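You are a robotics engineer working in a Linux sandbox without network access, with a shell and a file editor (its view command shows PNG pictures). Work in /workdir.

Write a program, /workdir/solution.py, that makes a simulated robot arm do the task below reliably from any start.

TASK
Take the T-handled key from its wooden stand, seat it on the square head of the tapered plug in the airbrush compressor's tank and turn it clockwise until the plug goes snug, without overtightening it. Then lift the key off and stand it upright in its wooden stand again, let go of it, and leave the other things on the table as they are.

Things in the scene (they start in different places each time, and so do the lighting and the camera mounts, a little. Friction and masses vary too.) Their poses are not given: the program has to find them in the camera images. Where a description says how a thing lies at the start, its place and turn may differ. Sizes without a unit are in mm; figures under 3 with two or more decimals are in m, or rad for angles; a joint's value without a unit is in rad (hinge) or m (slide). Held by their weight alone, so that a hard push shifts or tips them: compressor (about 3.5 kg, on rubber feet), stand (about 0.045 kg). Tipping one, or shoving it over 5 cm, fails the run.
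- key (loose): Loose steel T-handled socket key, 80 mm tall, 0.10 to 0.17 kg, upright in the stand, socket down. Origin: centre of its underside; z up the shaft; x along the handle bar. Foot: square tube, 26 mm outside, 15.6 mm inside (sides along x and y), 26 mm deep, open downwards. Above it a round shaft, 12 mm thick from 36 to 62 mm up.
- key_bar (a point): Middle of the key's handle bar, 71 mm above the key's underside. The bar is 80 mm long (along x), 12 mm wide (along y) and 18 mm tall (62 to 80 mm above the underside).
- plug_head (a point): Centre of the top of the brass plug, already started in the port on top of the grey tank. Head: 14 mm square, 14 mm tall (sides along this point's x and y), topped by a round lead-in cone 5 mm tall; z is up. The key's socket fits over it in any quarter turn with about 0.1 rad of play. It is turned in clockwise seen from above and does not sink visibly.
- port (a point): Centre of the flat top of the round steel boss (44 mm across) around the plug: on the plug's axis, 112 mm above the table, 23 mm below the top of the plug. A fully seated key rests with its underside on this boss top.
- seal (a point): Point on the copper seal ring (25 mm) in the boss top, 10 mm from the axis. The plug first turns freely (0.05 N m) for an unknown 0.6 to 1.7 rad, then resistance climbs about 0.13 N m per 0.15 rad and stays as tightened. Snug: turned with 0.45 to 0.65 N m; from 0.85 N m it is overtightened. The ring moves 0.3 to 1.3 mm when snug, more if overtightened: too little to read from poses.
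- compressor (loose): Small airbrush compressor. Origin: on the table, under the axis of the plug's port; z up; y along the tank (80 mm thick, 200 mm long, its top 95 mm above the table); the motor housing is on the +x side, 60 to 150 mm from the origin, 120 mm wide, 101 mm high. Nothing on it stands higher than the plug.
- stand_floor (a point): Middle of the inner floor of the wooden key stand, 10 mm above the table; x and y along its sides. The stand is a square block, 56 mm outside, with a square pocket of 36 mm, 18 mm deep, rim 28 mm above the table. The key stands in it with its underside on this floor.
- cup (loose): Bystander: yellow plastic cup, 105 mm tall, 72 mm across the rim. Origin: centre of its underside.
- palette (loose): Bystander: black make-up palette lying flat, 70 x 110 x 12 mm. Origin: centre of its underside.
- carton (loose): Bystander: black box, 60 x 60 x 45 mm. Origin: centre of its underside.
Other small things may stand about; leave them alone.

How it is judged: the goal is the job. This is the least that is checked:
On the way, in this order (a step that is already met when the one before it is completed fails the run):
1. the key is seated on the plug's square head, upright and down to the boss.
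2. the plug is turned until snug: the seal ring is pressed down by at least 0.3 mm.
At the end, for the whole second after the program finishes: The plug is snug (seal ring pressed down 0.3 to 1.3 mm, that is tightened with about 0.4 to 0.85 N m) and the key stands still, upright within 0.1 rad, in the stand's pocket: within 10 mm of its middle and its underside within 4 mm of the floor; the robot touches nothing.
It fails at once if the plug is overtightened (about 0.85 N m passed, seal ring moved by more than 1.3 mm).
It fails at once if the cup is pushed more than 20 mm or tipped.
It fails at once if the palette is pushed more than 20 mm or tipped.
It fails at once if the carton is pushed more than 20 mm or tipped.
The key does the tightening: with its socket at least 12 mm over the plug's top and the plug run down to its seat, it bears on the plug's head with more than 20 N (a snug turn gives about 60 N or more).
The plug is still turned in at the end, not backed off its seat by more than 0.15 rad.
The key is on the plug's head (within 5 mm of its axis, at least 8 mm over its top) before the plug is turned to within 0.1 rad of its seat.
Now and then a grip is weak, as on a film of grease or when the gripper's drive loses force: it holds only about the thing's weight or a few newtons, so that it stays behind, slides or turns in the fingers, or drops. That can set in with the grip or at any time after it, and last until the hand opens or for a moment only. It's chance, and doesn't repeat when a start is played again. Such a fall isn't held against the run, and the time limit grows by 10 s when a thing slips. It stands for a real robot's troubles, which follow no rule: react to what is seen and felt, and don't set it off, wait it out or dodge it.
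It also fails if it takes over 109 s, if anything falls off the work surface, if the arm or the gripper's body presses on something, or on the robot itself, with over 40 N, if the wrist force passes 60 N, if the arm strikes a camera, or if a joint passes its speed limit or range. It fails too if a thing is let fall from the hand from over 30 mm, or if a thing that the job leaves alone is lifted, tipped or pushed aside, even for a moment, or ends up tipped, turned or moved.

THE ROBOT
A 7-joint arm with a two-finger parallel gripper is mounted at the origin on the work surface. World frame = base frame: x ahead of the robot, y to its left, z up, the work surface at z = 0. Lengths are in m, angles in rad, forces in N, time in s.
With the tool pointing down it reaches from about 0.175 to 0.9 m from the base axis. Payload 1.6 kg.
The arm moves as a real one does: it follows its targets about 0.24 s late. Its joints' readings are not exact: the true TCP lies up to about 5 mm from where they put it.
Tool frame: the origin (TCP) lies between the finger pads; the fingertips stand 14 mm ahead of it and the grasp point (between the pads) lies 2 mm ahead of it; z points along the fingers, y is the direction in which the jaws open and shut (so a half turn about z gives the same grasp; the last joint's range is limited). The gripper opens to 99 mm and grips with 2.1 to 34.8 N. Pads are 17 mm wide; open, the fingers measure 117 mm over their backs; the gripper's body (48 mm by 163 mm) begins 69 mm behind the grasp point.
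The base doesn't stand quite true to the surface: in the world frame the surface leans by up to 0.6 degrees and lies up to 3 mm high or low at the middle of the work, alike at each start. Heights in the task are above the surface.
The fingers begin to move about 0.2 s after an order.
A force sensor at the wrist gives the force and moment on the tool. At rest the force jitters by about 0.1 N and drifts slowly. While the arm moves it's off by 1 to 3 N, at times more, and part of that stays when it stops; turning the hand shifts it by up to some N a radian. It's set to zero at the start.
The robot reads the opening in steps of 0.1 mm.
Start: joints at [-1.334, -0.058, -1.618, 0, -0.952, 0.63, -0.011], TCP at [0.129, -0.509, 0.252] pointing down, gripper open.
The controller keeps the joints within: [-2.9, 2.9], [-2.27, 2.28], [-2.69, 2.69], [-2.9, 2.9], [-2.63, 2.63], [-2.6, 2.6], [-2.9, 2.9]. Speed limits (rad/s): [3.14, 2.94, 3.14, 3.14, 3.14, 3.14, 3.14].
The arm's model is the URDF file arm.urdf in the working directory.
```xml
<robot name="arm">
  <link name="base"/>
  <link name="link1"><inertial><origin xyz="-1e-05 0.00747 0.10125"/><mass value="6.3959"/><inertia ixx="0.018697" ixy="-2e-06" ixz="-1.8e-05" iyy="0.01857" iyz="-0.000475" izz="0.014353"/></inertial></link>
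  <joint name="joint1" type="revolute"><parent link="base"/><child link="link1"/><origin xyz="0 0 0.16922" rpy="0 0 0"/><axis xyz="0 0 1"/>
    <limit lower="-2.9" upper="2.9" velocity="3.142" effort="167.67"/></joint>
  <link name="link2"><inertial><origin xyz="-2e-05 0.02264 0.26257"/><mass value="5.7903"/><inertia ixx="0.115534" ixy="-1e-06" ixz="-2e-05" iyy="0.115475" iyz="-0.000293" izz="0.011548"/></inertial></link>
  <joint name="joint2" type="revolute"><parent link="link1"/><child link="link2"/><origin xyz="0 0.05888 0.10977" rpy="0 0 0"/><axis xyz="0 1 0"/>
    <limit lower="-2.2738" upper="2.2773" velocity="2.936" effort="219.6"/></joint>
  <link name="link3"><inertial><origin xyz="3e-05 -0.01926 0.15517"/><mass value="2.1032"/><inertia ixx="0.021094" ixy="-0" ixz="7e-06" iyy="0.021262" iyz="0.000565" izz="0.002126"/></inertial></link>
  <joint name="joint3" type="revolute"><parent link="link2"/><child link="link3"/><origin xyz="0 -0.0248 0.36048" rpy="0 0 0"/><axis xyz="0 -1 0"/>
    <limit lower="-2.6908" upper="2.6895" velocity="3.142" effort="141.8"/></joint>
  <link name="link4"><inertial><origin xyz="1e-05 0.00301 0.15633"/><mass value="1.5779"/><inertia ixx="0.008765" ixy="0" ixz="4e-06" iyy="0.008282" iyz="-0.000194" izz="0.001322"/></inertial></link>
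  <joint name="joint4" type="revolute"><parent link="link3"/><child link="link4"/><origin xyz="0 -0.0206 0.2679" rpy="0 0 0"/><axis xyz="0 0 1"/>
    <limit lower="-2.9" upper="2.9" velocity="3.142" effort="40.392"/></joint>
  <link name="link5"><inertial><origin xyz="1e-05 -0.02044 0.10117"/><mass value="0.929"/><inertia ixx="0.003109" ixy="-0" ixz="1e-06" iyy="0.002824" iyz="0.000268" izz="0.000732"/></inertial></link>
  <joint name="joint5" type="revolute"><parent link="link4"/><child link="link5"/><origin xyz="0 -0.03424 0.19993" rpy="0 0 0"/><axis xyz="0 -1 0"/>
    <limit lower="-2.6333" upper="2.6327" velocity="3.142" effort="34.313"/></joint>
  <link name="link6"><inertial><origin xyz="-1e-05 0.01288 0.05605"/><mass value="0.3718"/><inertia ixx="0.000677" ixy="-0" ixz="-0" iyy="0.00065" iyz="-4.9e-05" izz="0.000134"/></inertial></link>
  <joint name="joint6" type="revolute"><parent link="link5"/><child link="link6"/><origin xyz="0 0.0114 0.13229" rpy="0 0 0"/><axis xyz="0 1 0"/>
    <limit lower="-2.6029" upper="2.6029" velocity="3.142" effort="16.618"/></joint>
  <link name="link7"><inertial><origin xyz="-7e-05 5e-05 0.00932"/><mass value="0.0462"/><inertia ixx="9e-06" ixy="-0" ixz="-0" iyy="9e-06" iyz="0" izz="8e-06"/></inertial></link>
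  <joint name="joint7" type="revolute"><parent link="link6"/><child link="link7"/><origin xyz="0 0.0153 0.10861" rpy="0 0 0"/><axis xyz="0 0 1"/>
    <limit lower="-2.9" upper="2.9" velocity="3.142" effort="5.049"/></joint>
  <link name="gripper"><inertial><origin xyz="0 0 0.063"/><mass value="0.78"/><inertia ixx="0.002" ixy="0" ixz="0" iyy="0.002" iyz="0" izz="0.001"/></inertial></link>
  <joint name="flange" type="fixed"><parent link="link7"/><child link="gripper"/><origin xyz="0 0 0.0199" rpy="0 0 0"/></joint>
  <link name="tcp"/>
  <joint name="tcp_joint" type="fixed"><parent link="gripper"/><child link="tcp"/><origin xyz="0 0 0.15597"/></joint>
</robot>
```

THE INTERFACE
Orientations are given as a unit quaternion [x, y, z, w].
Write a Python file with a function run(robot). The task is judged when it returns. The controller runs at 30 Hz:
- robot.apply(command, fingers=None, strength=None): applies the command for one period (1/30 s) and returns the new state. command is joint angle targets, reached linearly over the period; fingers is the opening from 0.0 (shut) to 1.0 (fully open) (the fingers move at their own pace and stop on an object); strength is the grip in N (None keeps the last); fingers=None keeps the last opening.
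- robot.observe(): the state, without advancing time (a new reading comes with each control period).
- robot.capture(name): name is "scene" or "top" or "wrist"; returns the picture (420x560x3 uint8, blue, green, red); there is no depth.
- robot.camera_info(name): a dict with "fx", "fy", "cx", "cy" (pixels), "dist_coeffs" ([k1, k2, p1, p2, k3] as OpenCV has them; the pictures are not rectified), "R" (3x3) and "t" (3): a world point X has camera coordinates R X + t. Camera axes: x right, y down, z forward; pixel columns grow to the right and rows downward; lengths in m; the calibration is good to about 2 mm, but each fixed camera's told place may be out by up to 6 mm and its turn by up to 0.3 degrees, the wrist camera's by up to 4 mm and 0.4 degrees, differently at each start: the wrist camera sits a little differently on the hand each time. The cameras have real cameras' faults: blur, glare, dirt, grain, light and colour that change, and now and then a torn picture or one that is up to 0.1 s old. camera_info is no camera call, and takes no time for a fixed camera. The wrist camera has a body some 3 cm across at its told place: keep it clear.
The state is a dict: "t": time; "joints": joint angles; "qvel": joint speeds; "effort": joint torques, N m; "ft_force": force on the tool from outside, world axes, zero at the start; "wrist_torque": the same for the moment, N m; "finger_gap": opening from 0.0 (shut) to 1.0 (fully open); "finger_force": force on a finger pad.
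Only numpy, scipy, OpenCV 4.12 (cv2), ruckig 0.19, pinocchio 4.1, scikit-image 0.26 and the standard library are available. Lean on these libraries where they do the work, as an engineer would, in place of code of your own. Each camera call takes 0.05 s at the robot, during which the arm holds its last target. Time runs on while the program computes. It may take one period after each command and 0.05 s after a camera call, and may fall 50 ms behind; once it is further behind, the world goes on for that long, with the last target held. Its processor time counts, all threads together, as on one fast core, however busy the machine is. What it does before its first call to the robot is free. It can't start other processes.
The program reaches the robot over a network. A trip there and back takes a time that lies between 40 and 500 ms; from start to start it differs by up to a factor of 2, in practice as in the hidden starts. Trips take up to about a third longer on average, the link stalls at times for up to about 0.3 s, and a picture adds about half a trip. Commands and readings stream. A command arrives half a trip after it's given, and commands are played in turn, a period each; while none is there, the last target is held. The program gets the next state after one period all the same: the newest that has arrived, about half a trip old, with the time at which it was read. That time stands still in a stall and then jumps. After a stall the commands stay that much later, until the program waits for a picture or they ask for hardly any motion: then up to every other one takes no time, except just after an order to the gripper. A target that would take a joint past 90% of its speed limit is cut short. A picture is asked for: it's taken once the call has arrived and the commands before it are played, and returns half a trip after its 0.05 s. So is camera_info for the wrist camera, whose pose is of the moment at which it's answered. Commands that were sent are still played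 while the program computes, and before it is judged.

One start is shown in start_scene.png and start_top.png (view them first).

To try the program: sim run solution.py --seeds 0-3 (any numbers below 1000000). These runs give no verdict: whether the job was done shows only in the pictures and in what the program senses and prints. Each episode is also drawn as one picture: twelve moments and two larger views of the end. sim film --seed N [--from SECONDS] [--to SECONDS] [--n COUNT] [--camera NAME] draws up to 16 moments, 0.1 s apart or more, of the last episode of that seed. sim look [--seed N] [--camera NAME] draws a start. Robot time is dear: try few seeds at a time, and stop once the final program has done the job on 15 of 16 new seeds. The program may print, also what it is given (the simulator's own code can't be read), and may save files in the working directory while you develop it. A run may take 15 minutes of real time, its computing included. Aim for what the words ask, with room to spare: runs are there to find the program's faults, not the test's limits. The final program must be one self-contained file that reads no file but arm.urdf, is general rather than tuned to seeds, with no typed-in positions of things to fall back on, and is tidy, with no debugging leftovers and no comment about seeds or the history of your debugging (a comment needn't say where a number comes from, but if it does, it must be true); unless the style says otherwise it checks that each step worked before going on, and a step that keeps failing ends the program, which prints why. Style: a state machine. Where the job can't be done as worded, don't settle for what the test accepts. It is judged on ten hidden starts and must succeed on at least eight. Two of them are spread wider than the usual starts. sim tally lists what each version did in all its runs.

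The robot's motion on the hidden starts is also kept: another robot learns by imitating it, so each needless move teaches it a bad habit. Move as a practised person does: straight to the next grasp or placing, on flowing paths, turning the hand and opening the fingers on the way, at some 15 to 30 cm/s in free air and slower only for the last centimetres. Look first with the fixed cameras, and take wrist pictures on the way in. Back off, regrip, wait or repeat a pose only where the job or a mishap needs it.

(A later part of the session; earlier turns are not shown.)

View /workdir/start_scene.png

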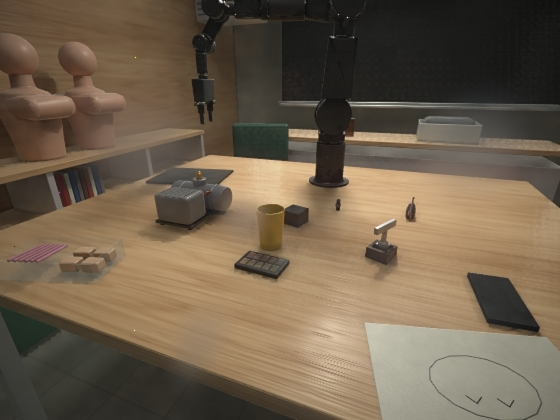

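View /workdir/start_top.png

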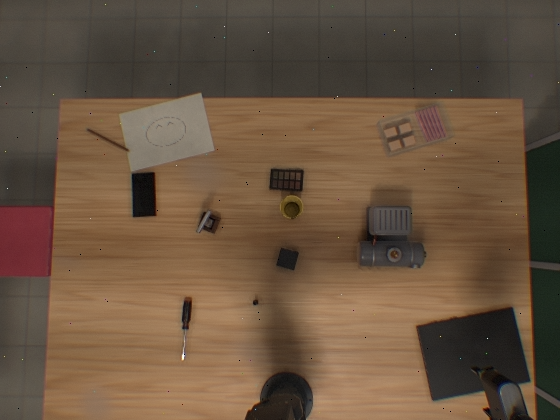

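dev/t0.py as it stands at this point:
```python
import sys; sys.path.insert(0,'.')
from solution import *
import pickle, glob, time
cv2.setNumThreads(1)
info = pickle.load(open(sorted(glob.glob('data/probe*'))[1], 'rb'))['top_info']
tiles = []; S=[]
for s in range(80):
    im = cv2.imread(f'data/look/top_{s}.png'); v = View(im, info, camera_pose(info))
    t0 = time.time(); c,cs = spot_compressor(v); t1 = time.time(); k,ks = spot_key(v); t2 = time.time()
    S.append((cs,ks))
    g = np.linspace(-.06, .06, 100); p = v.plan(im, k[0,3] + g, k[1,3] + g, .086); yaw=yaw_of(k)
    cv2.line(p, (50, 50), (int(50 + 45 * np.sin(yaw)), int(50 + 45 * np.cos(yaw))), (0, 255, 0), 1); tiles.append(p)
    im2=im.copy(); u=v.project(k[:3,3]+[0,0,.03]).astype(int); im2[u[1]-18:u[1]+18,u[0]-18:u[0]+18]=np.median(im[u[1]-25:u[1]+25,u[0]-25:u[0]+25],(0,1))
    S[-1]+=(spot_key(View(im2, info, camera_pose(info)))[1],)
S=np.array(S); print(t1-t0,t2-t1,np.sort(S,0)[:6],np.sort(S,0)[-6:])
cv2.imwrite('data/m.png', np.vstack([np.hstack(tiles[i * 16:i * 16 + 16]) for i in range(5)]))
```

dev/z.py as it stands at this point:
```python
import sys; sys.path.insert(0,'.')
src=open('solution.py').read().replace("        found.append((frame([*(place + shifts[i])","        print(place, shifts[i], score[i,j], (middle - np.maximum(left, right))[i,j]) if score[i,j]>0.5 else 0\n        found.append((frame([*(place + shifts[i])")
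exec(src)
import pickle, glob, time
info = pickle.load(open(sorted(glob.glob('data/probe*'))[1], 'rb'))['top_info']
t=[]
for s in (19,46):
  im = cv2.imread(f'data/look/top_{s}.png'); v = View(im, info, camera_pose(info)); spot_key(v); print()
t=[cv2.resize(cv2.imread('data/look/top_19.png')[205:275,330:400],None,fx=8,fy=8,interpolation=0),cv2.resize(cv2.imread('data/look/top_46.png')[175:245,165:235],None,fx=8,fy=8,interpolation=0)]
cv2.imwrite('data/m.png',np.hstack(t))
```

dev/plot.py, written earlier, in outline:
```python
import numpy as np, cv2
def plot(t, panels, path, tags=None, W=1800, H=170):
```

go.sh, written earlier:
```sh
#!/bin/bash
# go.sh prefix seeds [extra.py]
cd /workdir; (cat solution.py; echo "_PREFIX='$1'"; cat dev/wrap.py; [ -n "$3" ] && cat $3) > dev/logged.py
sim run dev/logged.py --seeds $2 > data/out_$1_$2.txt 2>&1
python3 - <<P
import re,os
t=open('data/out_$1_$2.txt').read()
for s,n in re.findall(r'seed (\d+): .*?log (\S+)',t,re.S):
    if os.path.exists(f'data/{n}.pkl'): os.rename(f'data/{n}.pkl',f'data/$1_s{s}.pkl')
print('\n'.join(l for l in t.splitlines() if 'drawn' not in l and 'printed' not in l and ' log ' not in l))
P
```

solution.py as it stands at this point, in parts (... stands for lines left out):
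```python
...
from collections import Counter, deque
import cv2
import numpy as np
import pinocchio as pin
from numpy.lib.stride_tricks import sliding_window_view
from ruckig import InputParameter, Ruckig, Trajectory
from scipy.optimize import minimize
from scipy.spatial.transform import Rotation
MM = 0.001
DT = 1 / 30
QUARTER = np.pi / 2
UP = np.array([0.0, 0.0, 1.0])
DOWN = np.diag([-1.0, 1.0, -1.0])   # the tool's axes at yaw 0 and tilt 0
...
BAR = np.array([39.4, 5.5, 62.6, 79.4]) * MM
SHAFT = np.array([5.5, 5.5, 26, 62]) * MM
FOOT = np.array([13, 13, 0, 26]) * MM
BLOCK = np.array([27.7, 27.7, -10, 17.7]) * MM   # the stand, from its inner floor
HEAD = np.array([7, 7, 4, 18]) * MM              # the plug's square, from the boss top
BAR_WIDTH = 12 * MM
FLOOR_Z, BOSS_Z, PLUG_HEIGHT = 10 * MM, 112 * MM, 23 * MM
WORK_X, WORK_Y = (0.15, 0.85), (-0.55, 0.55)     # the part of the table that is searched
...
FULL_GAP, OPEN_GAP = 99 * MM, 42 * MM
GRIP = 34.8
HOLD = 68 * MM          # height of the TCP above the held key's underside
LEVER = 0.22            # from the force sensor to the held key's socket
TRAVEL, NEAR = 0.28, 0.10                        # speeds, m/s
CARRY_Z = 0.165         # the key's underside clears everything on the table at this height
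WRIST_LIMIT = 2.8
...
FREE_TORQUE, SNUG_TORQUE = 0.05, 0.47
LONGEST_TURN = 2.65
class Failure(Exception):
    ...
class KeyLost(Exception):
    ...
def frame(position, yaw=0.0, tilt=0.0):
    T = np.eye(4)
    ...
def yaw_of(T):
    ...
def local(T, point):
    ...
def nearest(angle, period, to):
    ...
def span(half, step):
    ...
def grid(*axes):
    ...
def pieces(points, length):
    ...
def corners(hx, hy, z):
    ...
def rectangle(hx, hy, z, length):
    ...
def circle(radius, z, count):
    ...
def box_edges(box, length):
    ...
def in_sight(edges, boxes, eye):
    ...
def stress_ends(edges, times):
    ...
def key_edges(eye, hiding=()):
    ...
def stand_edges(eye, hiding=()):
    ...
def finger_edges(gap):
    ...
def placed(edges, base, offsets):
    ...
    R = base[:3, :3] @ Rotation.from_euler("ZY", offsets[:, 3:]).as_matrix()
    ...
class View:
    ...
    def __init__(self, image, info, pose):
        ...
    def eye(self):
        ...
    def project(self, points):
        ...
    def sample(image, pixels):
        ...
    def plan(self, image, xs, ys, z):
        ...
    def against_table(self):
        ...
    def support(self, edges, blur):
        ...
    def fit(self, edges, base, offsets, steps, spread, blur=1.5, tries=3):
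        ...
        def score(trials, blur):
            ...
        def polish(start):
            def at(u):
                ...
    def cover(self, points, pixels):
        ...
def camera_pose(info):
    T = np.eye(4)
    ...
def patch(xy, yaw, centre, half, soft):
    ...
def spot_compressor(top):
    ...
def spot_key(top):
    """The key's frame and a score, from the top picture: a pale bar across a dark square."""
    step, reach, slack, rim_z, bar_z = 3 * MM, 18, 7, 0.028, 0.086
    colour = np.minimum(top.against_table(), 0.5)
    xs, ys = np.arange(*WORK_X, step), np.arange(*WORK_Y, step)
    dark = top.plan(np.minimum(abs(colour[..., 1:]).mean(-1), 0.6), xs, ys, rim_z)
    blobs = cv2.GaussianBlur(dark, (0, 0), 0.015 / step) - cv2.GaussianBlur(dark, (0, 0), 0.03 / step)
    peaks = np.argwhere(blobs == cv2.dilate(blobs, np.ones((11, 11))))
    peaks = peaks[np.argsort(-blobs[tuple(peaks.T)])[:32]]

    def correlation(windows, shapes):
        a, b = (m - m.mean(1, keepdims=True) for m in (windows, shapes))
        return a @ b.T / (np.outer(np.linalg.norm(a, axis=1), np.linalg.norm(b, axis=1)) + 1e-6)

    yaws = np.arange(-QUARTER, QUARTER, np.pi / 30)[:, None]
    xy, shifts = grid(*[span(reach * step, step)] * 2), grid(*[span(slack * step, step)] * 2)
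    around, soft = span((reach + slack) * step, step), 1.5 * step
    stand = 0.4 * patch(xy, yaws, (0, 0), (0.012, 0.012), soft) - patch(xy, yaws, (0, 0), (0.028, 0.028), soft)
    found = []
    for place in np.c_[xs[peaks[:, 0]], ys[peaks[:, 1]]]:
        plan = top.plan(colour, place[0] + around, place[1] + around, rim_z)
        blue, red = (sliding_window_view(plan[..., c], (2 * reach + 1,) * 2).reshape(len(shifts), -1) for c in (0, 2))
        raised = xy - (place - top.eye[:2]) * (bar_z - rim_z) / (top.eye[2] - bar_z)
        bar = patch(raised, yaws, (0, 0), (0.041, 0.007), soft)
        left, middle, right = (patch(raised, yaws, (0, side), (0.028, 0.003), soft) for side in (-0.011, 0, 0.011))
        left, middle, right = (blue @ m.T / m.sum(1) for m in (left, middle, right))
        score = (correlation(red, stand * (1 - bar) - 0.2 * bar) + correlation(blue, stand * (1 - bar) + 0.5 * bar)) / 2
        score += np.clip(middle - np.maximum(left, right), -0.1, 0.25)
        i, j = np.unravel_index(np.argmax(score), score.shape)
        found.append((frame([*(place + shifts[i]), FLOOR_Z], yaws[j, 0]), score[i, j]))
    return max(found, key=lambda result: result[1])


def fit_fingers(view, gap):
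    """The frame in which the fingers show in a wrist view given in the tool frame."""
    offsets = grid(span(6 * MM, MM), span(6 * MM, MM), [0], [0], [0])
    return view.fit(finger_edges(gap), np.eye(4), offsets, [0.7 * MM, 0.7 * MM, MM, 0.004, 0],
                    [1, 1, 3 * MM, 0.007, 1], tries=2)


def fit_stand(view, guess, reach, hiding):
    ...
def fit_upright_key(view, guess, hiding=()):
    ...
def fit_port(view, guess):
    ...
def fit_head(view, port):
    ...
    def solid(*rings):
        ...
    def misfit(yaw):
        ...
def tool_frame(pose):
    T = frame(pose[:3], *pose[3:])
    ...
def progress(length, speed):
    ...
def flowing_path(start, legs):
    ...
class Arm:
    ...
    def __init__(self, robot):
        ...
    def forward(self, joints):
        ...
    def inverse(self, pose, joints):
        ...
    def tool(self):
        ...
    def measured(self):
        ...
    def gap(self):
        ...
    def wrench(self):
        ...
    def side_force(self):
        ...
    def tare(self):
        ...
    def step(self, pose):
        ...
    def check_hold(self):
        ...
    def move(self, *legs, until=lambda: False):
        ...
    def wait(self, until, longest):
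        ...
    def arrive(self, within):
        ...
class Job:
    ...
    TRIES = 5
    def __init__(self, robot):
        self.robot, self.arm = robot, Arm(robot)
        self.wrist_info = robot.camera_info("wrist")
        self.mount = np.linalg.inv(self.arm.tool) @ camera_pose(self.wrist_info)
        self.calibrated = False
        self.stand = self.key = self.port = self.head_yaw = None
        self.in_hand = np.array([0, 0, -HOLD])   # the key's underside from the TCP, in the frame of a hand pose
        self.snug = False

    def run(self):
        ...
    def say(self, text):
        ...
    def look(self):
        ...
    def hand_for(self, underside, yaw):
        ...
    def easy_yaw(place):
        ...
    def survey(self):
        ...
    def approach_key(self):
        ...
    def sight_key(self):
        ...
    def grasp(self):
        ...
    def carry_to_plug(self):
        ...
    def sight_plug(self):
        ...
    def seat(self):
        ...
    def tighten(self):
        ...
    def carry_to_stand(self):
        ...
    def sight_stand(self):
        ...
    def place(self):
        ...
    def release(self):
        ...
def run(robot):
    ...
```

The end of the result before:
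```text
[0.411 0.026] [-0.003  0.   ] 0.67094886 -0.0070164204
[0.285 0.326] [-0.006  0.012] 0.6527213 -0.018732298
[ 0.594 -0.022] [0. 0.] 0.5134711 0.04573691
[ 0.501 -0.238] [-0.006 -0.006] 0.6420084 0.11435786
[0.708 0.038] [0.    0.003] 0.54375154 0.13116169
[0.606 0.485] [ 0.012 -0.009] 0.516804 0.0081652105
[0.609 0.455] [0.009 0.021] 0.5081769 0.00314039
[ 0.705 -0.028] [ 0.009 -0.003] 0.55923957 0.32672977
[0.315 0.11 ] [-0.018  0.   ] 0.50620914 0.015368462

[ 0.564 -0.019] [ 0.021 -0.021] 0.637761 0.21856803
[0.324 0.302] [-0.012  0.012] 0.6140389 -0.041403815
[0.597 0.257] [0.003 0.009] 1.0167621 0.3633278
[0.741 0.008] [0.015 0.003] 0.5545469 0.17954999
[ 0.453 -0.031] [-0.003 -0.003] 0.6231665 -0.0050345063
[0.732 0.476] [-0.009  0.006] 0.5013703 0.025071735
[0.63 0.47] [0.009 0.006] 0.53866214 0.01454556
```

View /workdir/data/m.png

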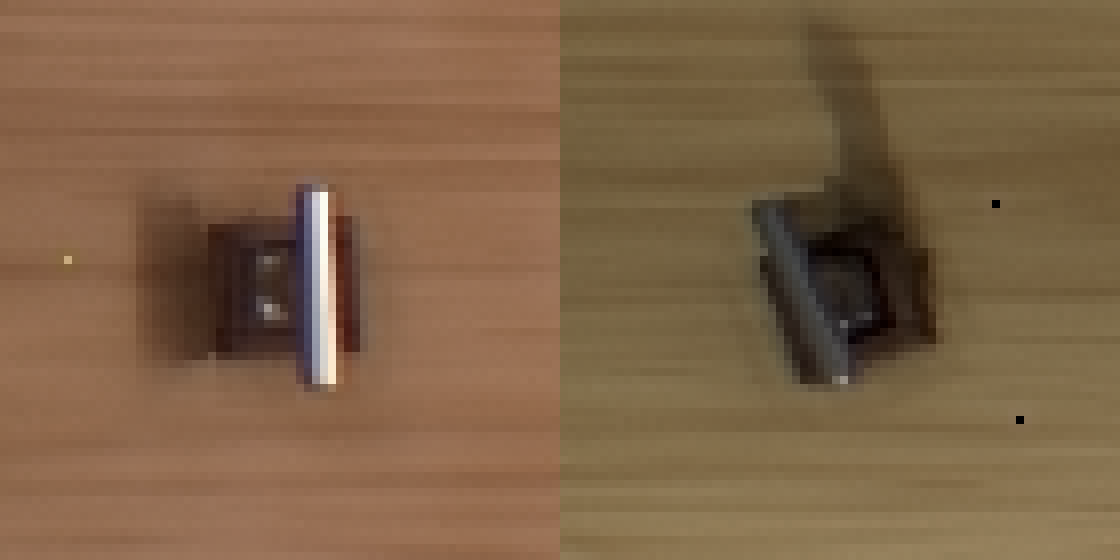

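```bash
cd /workdir; python3 - <<'E'
s=open('solution.py').read()
s=s.replace("""        score = (correlation(red, stand * (1 - bar) - 0.2 * bar) + correlation(blue, stand * (1 - bar) + 0.5 * bar)) / 2
""","""        dull, shiny = (correlation(red, stand * (1 - bar) + (shine - 0.6) * bar)
                       + correlation(blue, stand * (1 - bar) + shine * bar) for shine in (0.3, 1.2))
        score = np.maximum(dull, shiny) / 2
""").replace("cv2.GaussianBlur(dark, (0, 0), 0.015 / step) - cv2.GaussianBlur(dark, (0, 0), 0.03 / step)","cv2.GaussianBlur(dark, (0, 0), 0.018 / step) - cv2.GaussianBlur(dark, (0, 0), 0.032 / step)")
open('solution.py','w').write(s)
E
python3 dev/t0.py; python3 dev/z.py | head -8
```

```text
0.035242557525634766 0.16257524490356445 [[0.7573539  0.72745991 0.61165905]
 [0.75735438 0.75411838 0.63183045]
 [0.76750779 0.87840462 0.63204867]
 [0.76960766 0.8878231  0.63584733]
 [0.77396816 0.89376706 0.63888705]
 [0.79014766 0.90174568 0.6453265 ]] [[0.9214921  1.11816156 0.74338025]
 [0.92532611 1.12345076 0.74410671]
 [0.92673057 1.1246314  0.74660611]
 [0.92847174 1.12644613 0.75068456]
 [0.93260795 1.12792933 0.75250924]
 [0.93359721 1.12890577 0.788656  ]]
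[0.411 0.029] [-0.003 -0.003] 0.7182241 -0.006876111
[ 0.501 -0.244] [ 0.    -0.021] 0.9017457 0.8671118
[0.282 0.326] [-0.003  0.009] 0.65020525 -0.034572586
[ 0.594 -0.022] [0. 0.] 0.56551874 0.04573691
[0.711 0.035] [-0.003  0.006] 0.5778229 0.12965864
[0.612 0.473] [0.006 0.003] 0.53011894 0.0051446855
[0.702 0.476] [0.009 0.021] 0.5187788 0.060089342
[0.315 0.11 ] [-0.018  0.   ] 0.5079495 0.015368462
```

```bash
cd /workdir; python3 - <<'E'
s=open('solution.py').read()
a=s.index("    found = []\n    for place in np.c_[xs[peaks"); b=s.index("def fit_fingers")
body=s[a:b]
body=body.replace("    found = []\n    for place in np.c_[xs[peaks[:, 0]], ys[peaks[:, 1]]]:\n","\n    def match(place):\n")
body=body.replace("""        found.append((frame([*(place + shifts[i]), FLOOR_Z], yaws[j, 0]), score[i, j]))
    return max(found, key=lambda result: result[1])
""","""        return frame([*(place + shifts[i]), FLOOR_Z], yaws[j, 0]), score[i, j]

    found = sorted(map(match, np.c_[xs[peaks[:, 0]], ys[peaks[:, 1]]]), key=lambda result: -result[1])
    return max((match(key[:2, 3]) for key, _ in found[:8]), key=lambda result: result[1])
""")
s=s[:a]+body+s[b:]
open('solution.py','w').write(s)
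E
python3 dev/t0.py; dev/go.sh a 5-8
```

```text
0.035614013671875 0.19242143630981445 [[0.7573539  0.88882542 0.6157819 ]
 [0.75735438 0.9043557  0.62825537]
 [0.76750779 0.9127121  0.63876653]
 [0.76960766 0.91887116 0.64411223]
 [0.77396816 0.92916369 0.64589423]
 [0.79014766 0.93892133 0.65032208]] [[0.9214921  1.11760354 0.7515102 ]
 [0.92532611 1.12417734 0.75194144]
 [0.92673057 1.12449527 0.75269943]
 [0.92847174 1.1252805  0.7615943 ]
 [0.93260795 1.12541056 0.76729512]
 [0.93359721 1.13006186 0.78841078]]
seed 5: ran (29.67 s, 0.64 s of it while the program computed)
  peaks (forces smoothed over 0.04 s; joint_speed as a share of its limit): {'wrist_N': 16.35, 'joint_speed': 0.23}
      0.0 s  survey
      0.0 s    scores 0.84 1.11
      0.0 s  approach_key
      3.2 s  sight_key
      3.9 s    fingers [-3.3 -0.3  2.2] 0.74
      3.9 s    stand [ 571.6 -314.4    1.8] 0.52 key [ 573.8 -315.8    1. ] 0.55
      3.9 s  grasp
      6.1 s  carry_to_plug
      9.1 s  sight_plug
      9.8 s    port [450.1 146.4 104.4] from [448.6 147.6 103.8] 0.53 yaw 1.34 0.33
      9.8 s  seat
     13.9 s    seated at 1.2
     13.9 s  tighten
     19.0 s    torque 0.58 after 1.71
     19.0 s  carry_to_stand
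     23.0 s  sight_stand
     23.6 s    stand [ 571.3 -314.9    2.4] 0.52
     23.6 s  place
     26.3 s    floor at 0.1
     26.4 s  release
     28.2 s    key in stand [-0.4 -0.4 -0.2] 0.54
seed 6: ran (32.93 s, 0.65 s of it while the program computed)
  peaks (forces smoothed over 0.04 s; joint_speed as a share of its limit): {'wrist_N': 23.92, 'joint_speed': 0.33}
      0.0 s  survey
      0.0 s    scores 0.89 1.07
      0.0 s  approach_key
      4.3 s  sight_key
      5.3 s    fingers [-0.4 -0.6 -2.7] 0.71
      5.3 s    stand [495.7 202.7   6.3] 0.39 key [492.9 202.3   3.8] 0.46
      5.3 s  grasp
      7.7 s  carry_to_plug
     10.5 s  sight_plug
     11.3 s    port [ 493.4 -239.2  105.3] from [ 492.7 -232.3  108.3] 0.50 yaw 1.01 0.16
     11.3 s  seat
     16.3 s    seated at 1.9
     16.4 s  tighten
     21.7 s    torque 0.56 after 1.81
     21.7 s  carry_to_stand
     25.6 s  sight_stand
     26.4 s    stand [494.  203.    5.8] 0.36
     26.4 s  place
     29.3 s    floor at -0.1
     29.3 s  release
     31.4 s    key in stand [ 0.5  1.1 -2.6] 0.46
seed 7: ran (31.11 s, 0.66 s of it while the program computed)
  peaks (forces smoothed over 0.04 s; joint_speed as a share of its limit): {'wrist_N': 27.78, 'joint_speed': 0.41}
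      0.0 s  survey
      0.0 s    scores 0.90 1.09
      0.0 s  approach_key
      3.0 s  sight_key
      3.6 s    fingers [-0.2  1.8 -0.6] 0.68
      3.6 s    stand [ 507.6 -249.9    4.7] 0.51 key [ 506.9 -250.1    2.7] 0.47
      3.6 s  grasp
      5.8 s  carry_to_plug
      9.0 s  sight_plug
      9.6 s    port [411.4 290.1 106.8] from [414.6 290.1 106.7] 0.52 yaw 1.24 0.33
      9.6 s  seat
     13.5 s    seated at 1.5
     13.5 s  tighten
     20.1 s    torque 0.53 after 2.47
     20.1 s  carry_to_stand
     24.3 s  sight_stand
     24.9 s    stand [ 506.5 -250.6    2.9] 0.47
     24.9 s  place
     27.7 s    floor at -0.0
     27.7 s  release
     29.6 s    key in stand [-0.3 -0.7 -0.1] 0.47
seed 8: ran (34.28 s, 0.67 s of it while the program computed)
  peaks (forces smoothed over 0.04 s; joint_speed as a share of its limit): {'wrist_N': 25.4, 'joint_speed': 0.32}
      0.0 s  survey
      0.0 s    scores 0.81 1.12
      0.0 s  approach_key
      4.1 s  sight_key
      5.0 s    fingers [0.5 2.2 0. ] 0.77
      5.0 s    stand [440.9 164.3   5.3] 0.59 key [439.8 163.9   3. ] 0.59
      5.0 s  grasp
      7.3 s  carry_to_plug
      9.9 s  sight_plug
     10.7 s    port [ 452.3 -201.1  105.5] from [ 452.9 -198.7  107.3] 0.67 yaw 0.82 0.41
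     10.7 s  seat
     15.1 s    seated at 1.0
     15.2 s  tighten
     23.4 s    torque 0.59 after 2.70
     23.4 s  carry_to_stand
     26.9 s  sight_stand
     27.8 s    stand [439.8 164.2   2.9] 0.58
     27.8 s  place
     30.7 s    floor at -0.0
     30.7 s  release
     32.7 s    key in stand [ 0.8  0.2 -0.5] 0.59
4 run
```

```bash
cd /workdir; python3 dev/plot.py data/a_s8.pkl 10 28; cp data/m.png data/m0.png; python3 dev/plot.py data/a_s6.pkl 5 32; ls -t pics | head -4
```

View /workdir/data/m0.png

View /workdir/data/m.png

```text
film_11_8.png
film_11_7.png
film_11_6.png
film_11_5.png
```

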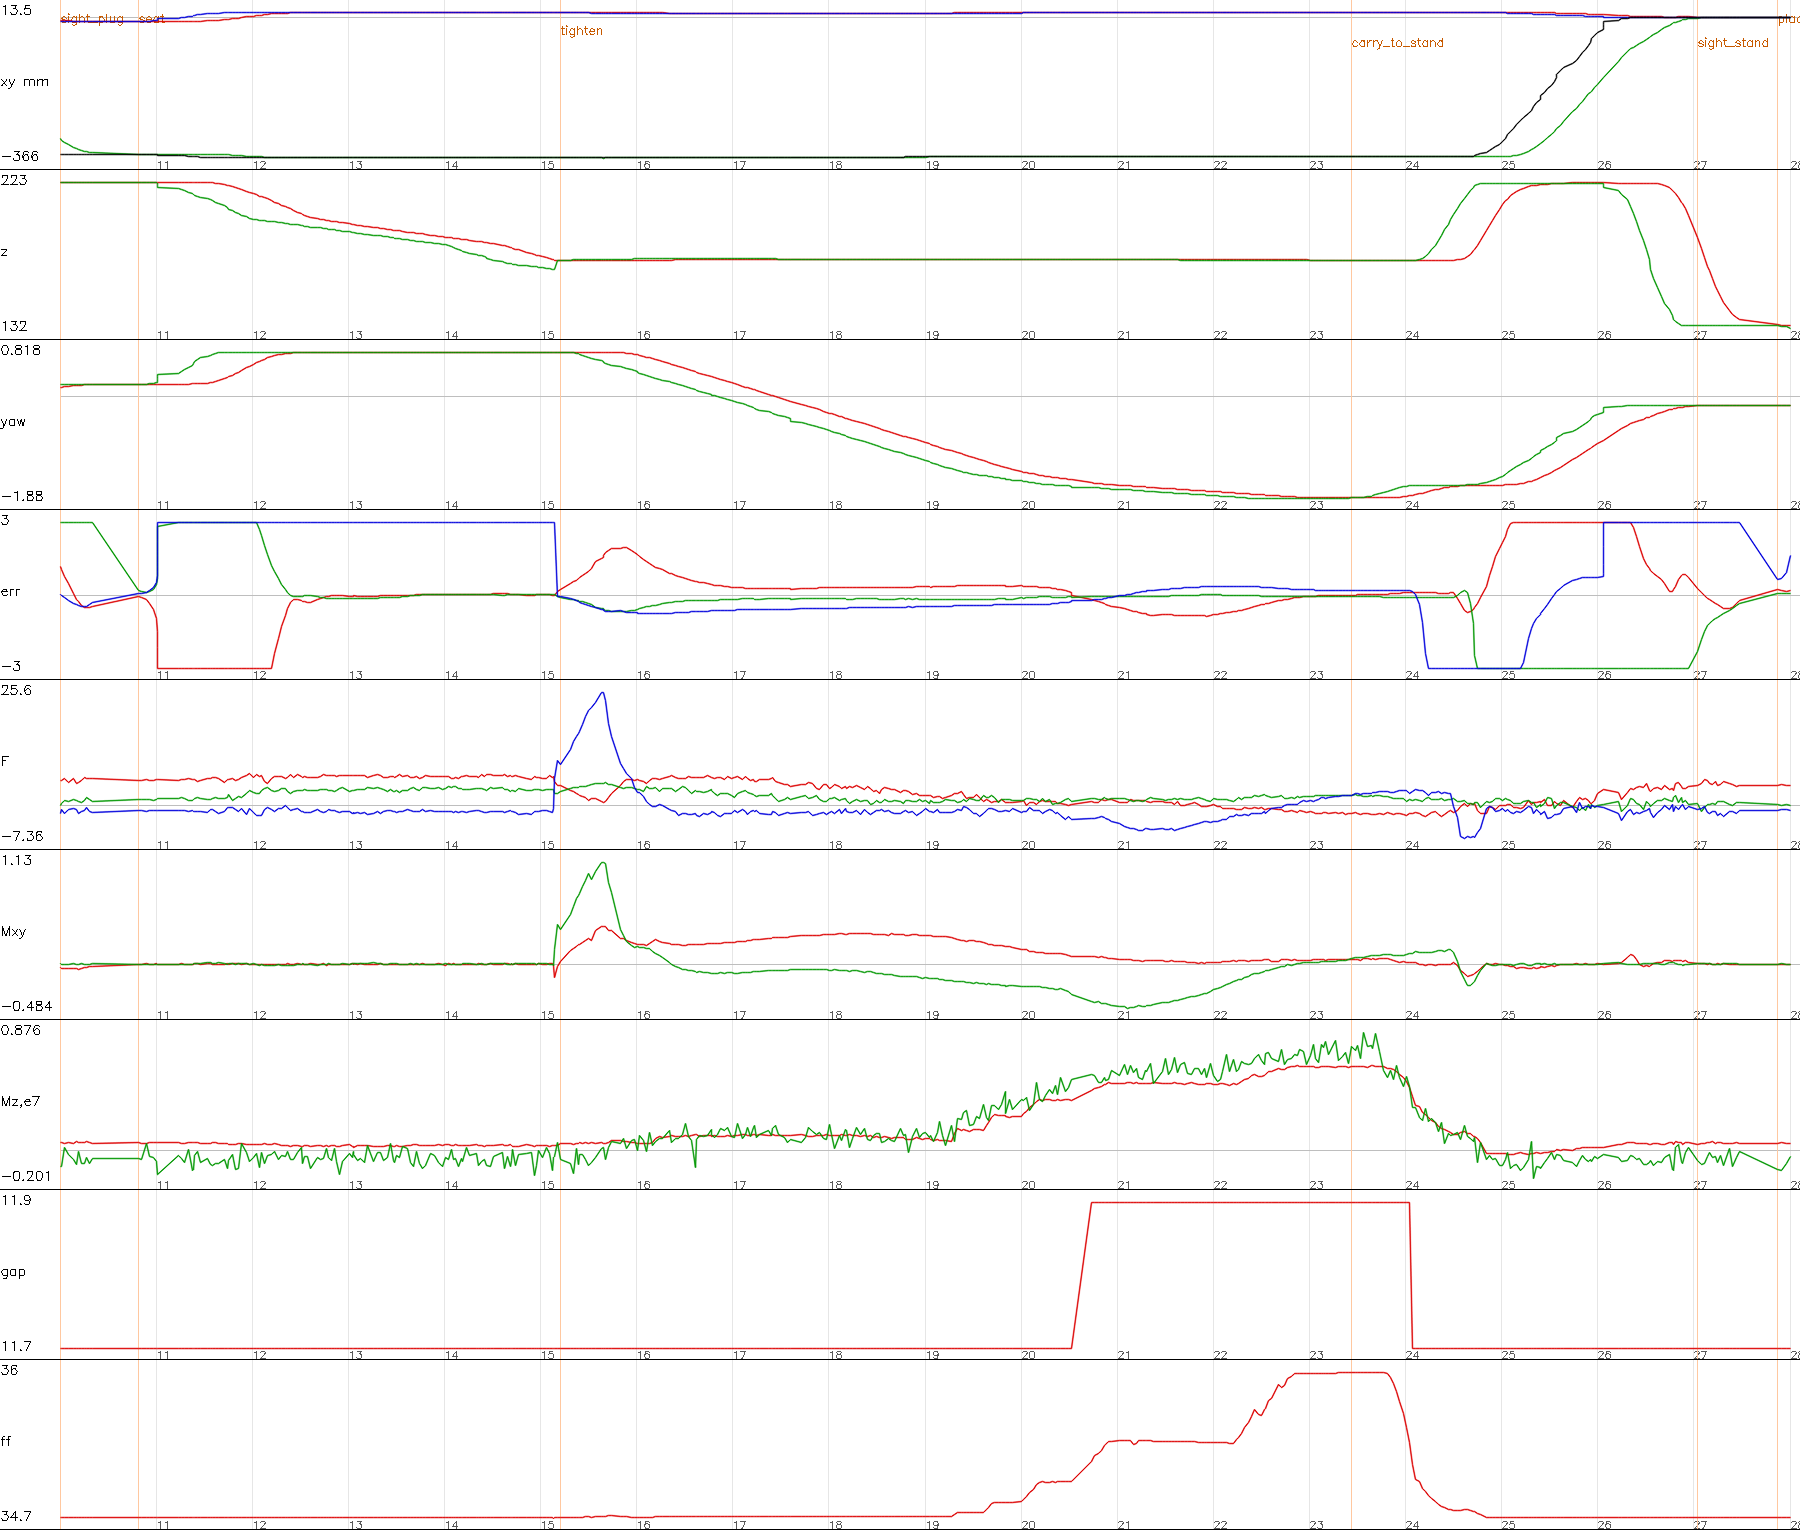

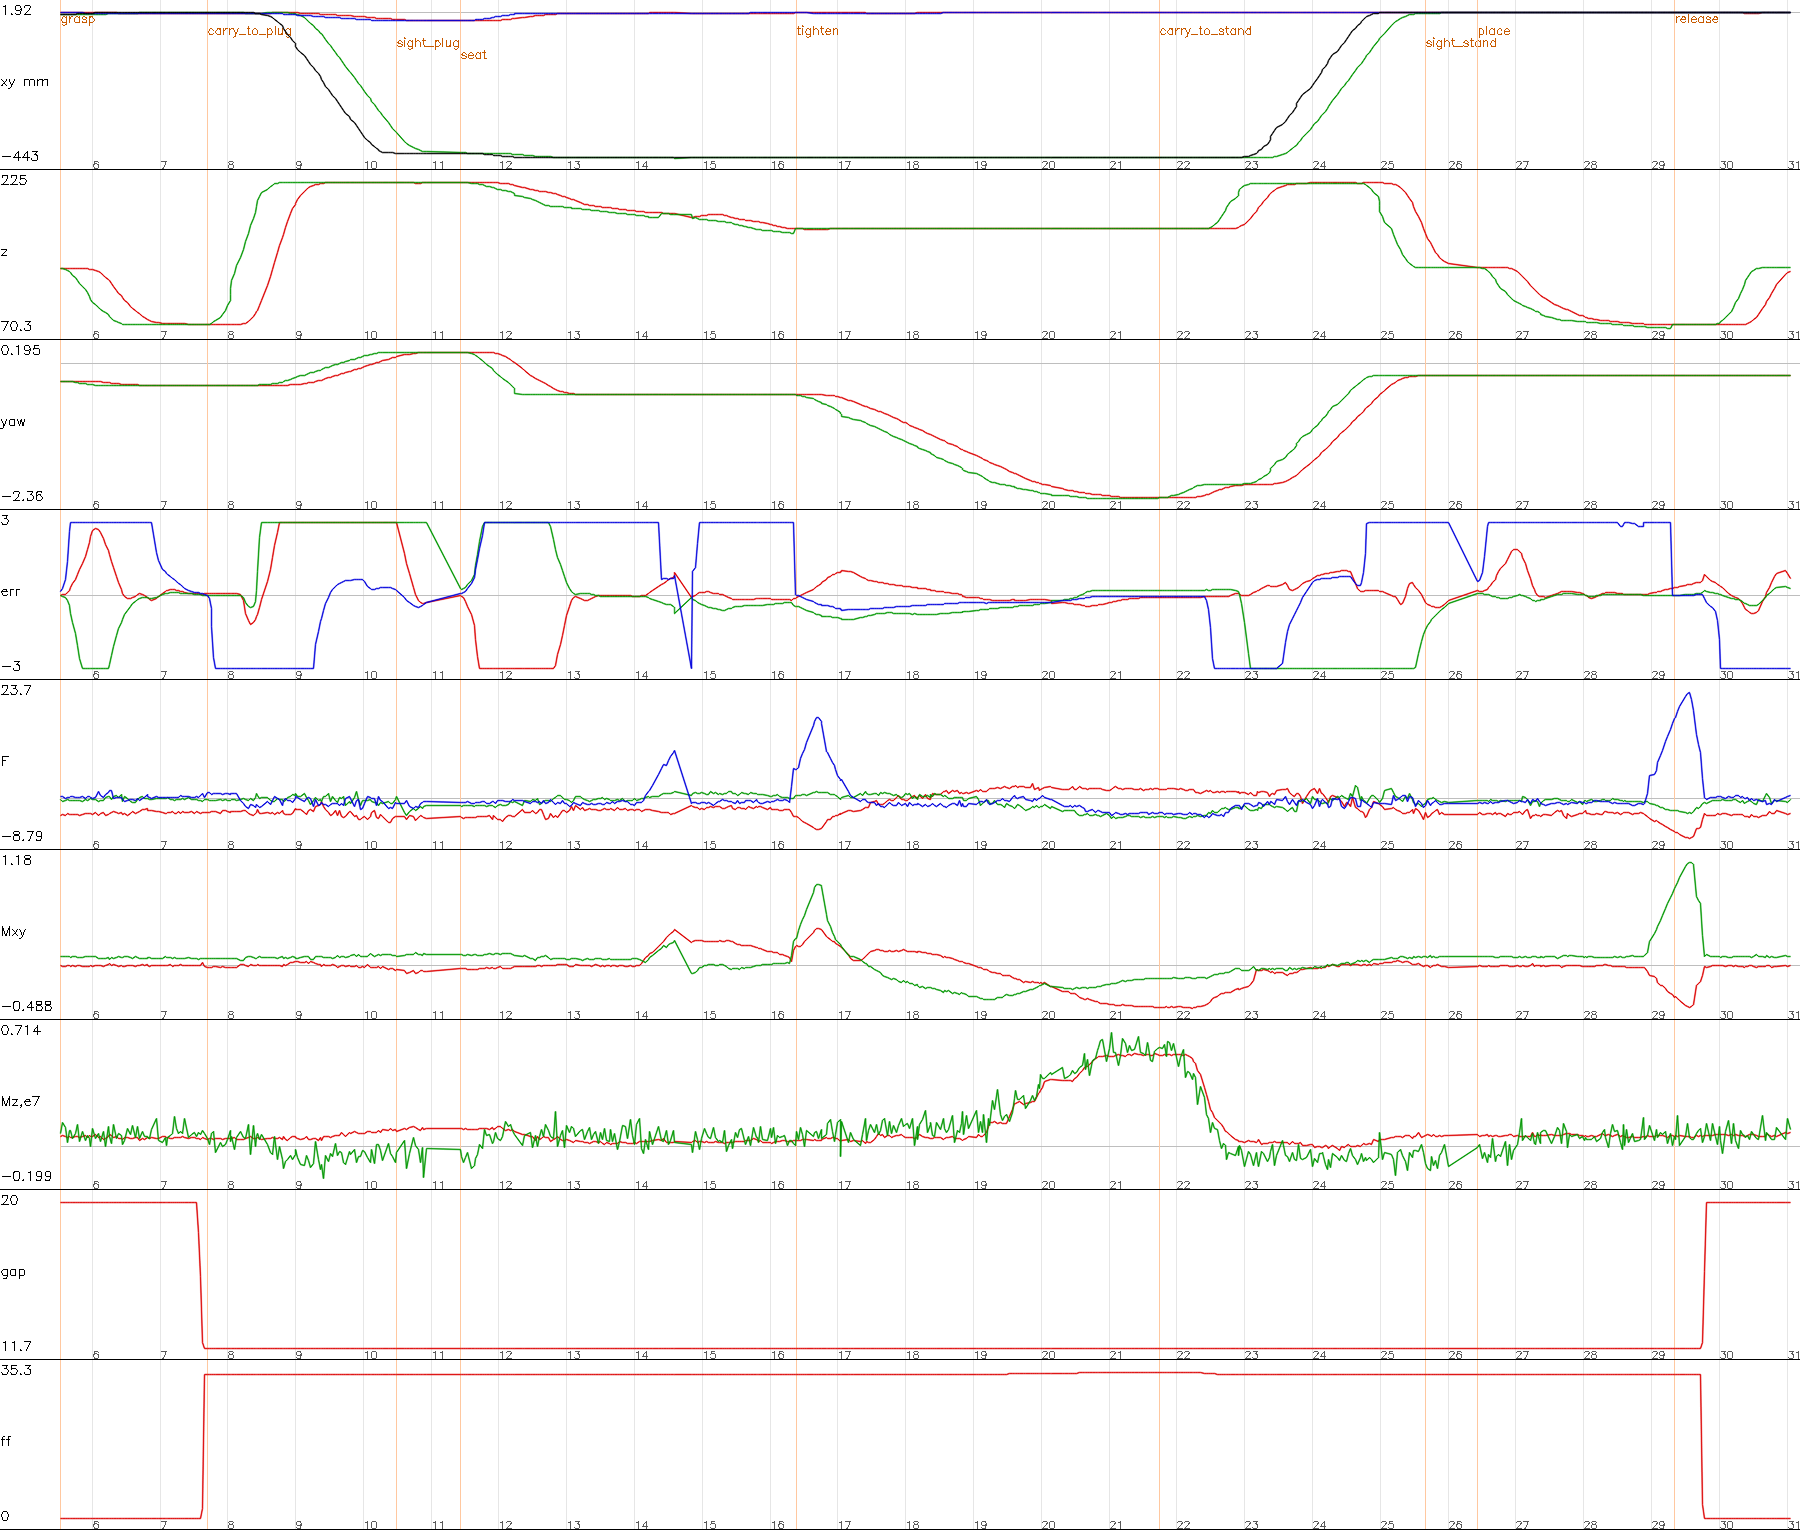

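```bash
cd /workdir; cat > dev/tq.py <<'E'
import sys,pickle,numpy as np,cv2
sys.path.insert(0,'dev'); from plot import COL
im=np.full((900,1700,3),255,np.uint8)
X=lambda a:(1300+np.asarray(a)*520).astype(int); Y=lambda t:(800-np.asarray(t)*1000).astype(int)
for t in np.arange(0,0.8,0.1): cv2.line(im,(0,int(Y(t))),(1700,int(Y(t))),(220,220,220)); cv2.putText(im,'%.1f'%t,(0,int(Y(t))),0,0.5,0)
for a in np.arange(-2.4,0.8,0.15): cv2.line(im,(int(X(a)),0),(int(X(a)),900),(220,220,220))
for k,f in enumerate(sys.argv[1:]):
    L=pickle.load(open(f,'rb'))['log']; idx=[i for i,l in enumerate(L) if l['tag'] in('turn','tighten','snug')]
    if not idx: continue
    n=idx[-1]
    while n<len(L)-1 and L[n]['tcp'][2,3]<L[idx[-1]]['tcp'][2,3]+0.03: n+=1
    z=np.mean([l['wrist_torque'][2] for l in L[n:n+4]])
    L=L[idx[0]:n]; T=np.array([l['tcp'] for l in L]); a=-np.unwrap(np.arctan2(-T[:,0,1],T[:,1,1])); m=np.array([l['wrist_torque'][2] for l in L])-z
    a-=a[np.argmax(m>0.2)]
    cv2.polylines(im,[np.c_[X(a),Y(m)]],False,COL[k%7],1,cv2.LINE_AA); cv2.putText(im,f,(50,20+18*k),0,0.5,COL[k%7])
cv2.imwrite('data/m.png',im)
E
python3 dev/tq.py data/d2_* data/a_s*
```

View /workdir/data/m.png

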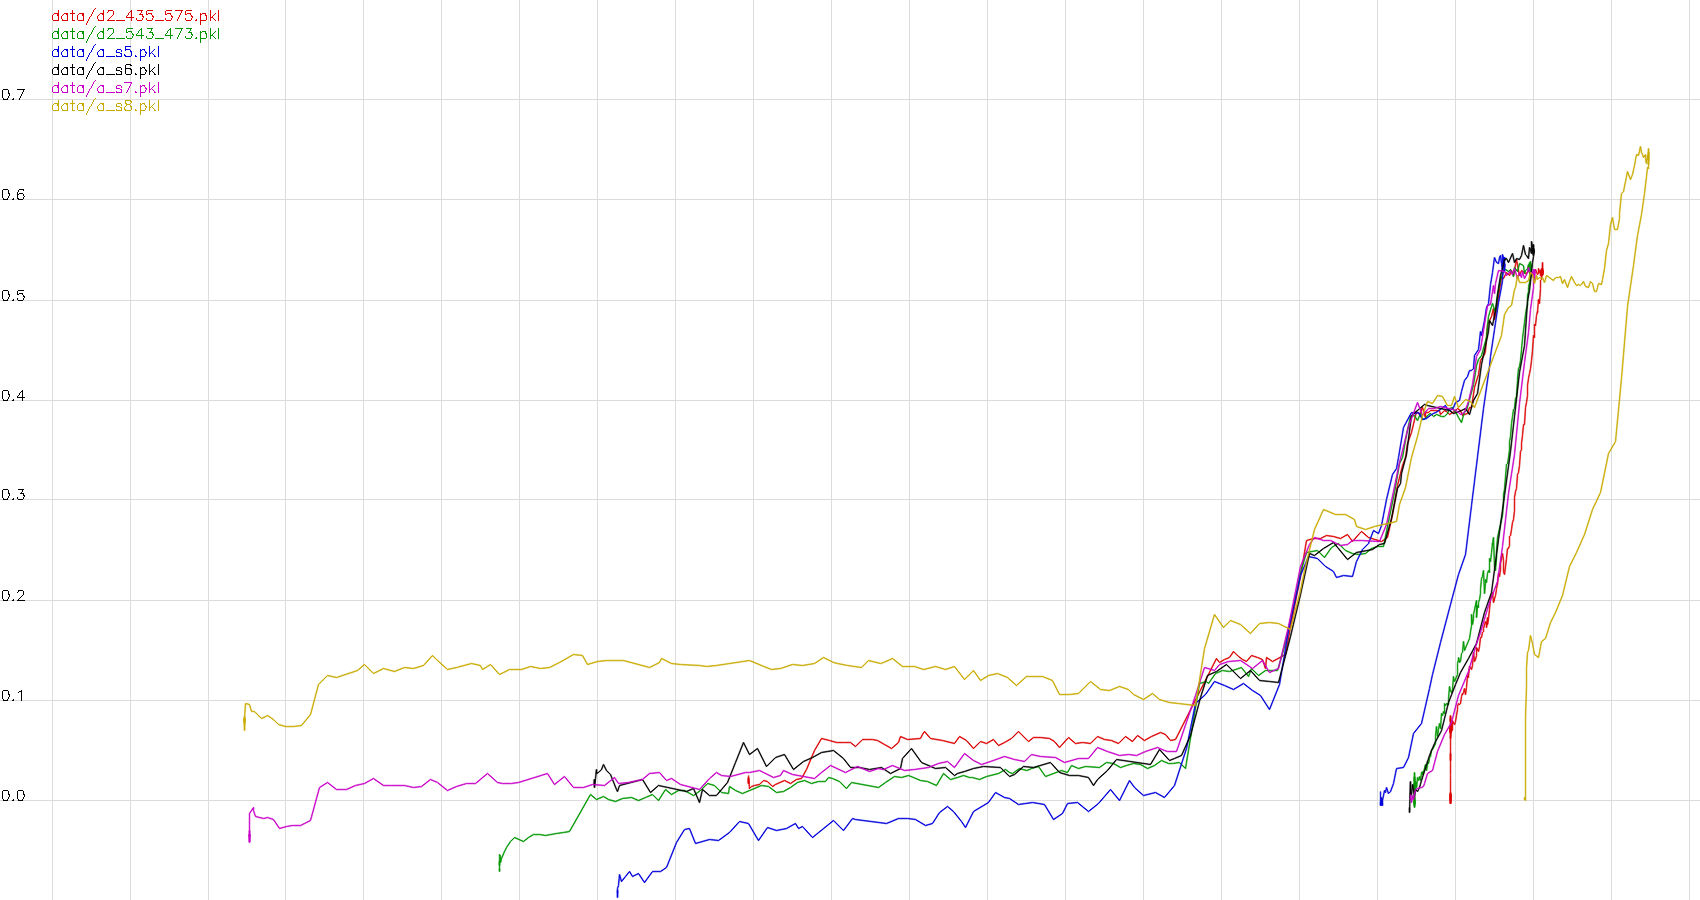

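```bash
cd /workdir; cat > dev/t3.py <<'E'
import sys; sys.path.insert(0,'.')
from solution import *
import pickle, glob, time
cv2.setNumThreads(1); np.set_printoptions(precision=1,suppress=True,linewidth=160)
def draw(im, view, edges, col, S=4, org=(0, 0)):
    for a, b in view.project(edges.reshape(-1, 2, 3)):
        f = lambda p: tuple((((p - org + 0.5) * S - 0.5) * 8).astype(int))
        cv2.line(im, f(a + 0.25 * (b - a)), f(b - 0.25 * (b - a)), col, 1, cv2.LINE_AA, 3)
def held_edges():
    bar=[[(38.5,-3.8,79.7),(38.5,3.8,79.7)],[(39.8,-3.8,63.5),(39.8,3.8,63.5)],[(37,5.9,78.3),(-2,5.9,78.3)],[(37,-5.9,63.7),(22,-5.9,63.7)],[(39,5.3,77),(39,5.3,64.5)]]
    foot=[[(13,-13,0),(13,2,0)],[(13,-13,26),(13,-2,26)],[(13,-13,0),(-10,-13,0)],[(13,-13,26),(-13,-13,26)],[(-13,-13,26),(-13,-9,26)]]
    return stress_ends(np.concatenate([pieces(np.array(l)*MM,7*MM) for l in bar+foot]),1)
if __name__=='__main__':
  tiles=[]
  for f in sys.argv[1:]:
    D=pickle.load(open(f,'rb'))
    for p in D['pics']:
        if p['name'] in('sight_plug','sight_stand'):
            v=View(p['im'],D['wrist_info'],np.linalg.inv(tool_frame(np.zeros(5)))[:4,:4].T@p['vars']['mount'])
            e=held_edges()-[0,0,HOLD]; t0=time.time()
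            T,q=v.fit(e,np.eye(4),grid(span(.006,.001),[0],np.arange(-.018,.011,.002),[0],span(.3,.02)),[.7*MM,.3*MM,MM,0,.01],[.004,.7*MM,.008,1,.1])
            print(f,p['name'],T[:3,3]*1000,'tilt %.3f'%np.arcsin(T[0,2]),'foot',(T@[0,0,-HOLD,1])[:3]*1000,'%.2f %.2f'%(q,time.time()-t0))
            org=np.array([170,185]); im2=cv2.resize(p['im'][185:315,170:280],None,fx=4,fy=4,interpolation=cv2.INTER_CUBIC); draw(im2,v,placed(e,T,np.zeros((1,5))),(0,0,255),4,org); tiles.append(im2)
  tiles+=[tiles[0]*0]*(-len(tiles)%4)
  cv2.imwrite('data/m.png',np.vstack([np.hstack(tiles[i:i+4]) for i in range(0,len(tiles),4)]))
E
python3 dev/t3.py data/a_s*
```

View /workdir/data/m.png

```text
data/a_s5.pkl sight_plug [-1.2  0.4 -0. ] tilt 0.007 foot [ -1.7   0.4 -68. ] 0.51 0.09
data/a_s5.pkl sight_stand [-0.7  0.1  1.4] tilt 0.003 foot [ -0.9   0.1 -66.6] 0.49 0.07
data/a_s6.pkl sight_plug [ 0.2 -0.1 -0.2] tilt 0.007 foot [ -0.2  -0.1 -68.2] 0.52 0.07
data/a_s6.pkl sight_stand [-0.4  0.3 -2.5] tilt 0.003 foot [ -0.6   0.3 -70.5] 0.48 0.07
data/a_s7.pkl sight_plug [-1.  -0.  -1.5] tilt 0.003 foot [ -1.2  -0.  -69.5] 0.39 0.07
data/a_s7.pkl sight_stand [-0.7 -0.1 -1. ] tilt -0.008 foot [ -0.1  -0.1 -69. ] 0.47 0.07
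data/a_s8.pkl sight_plug [ 0.1  0.  -0.6] tilt 0.005 foot [ -0.2   0.  -68.6] 0.53 0.07
data/a_s8.pkl sight_stand [ 0.2 -0.2 -0.8] tilt 0.001 foot [  0.1  -0.2 -68.8] 0.49 0.07
```

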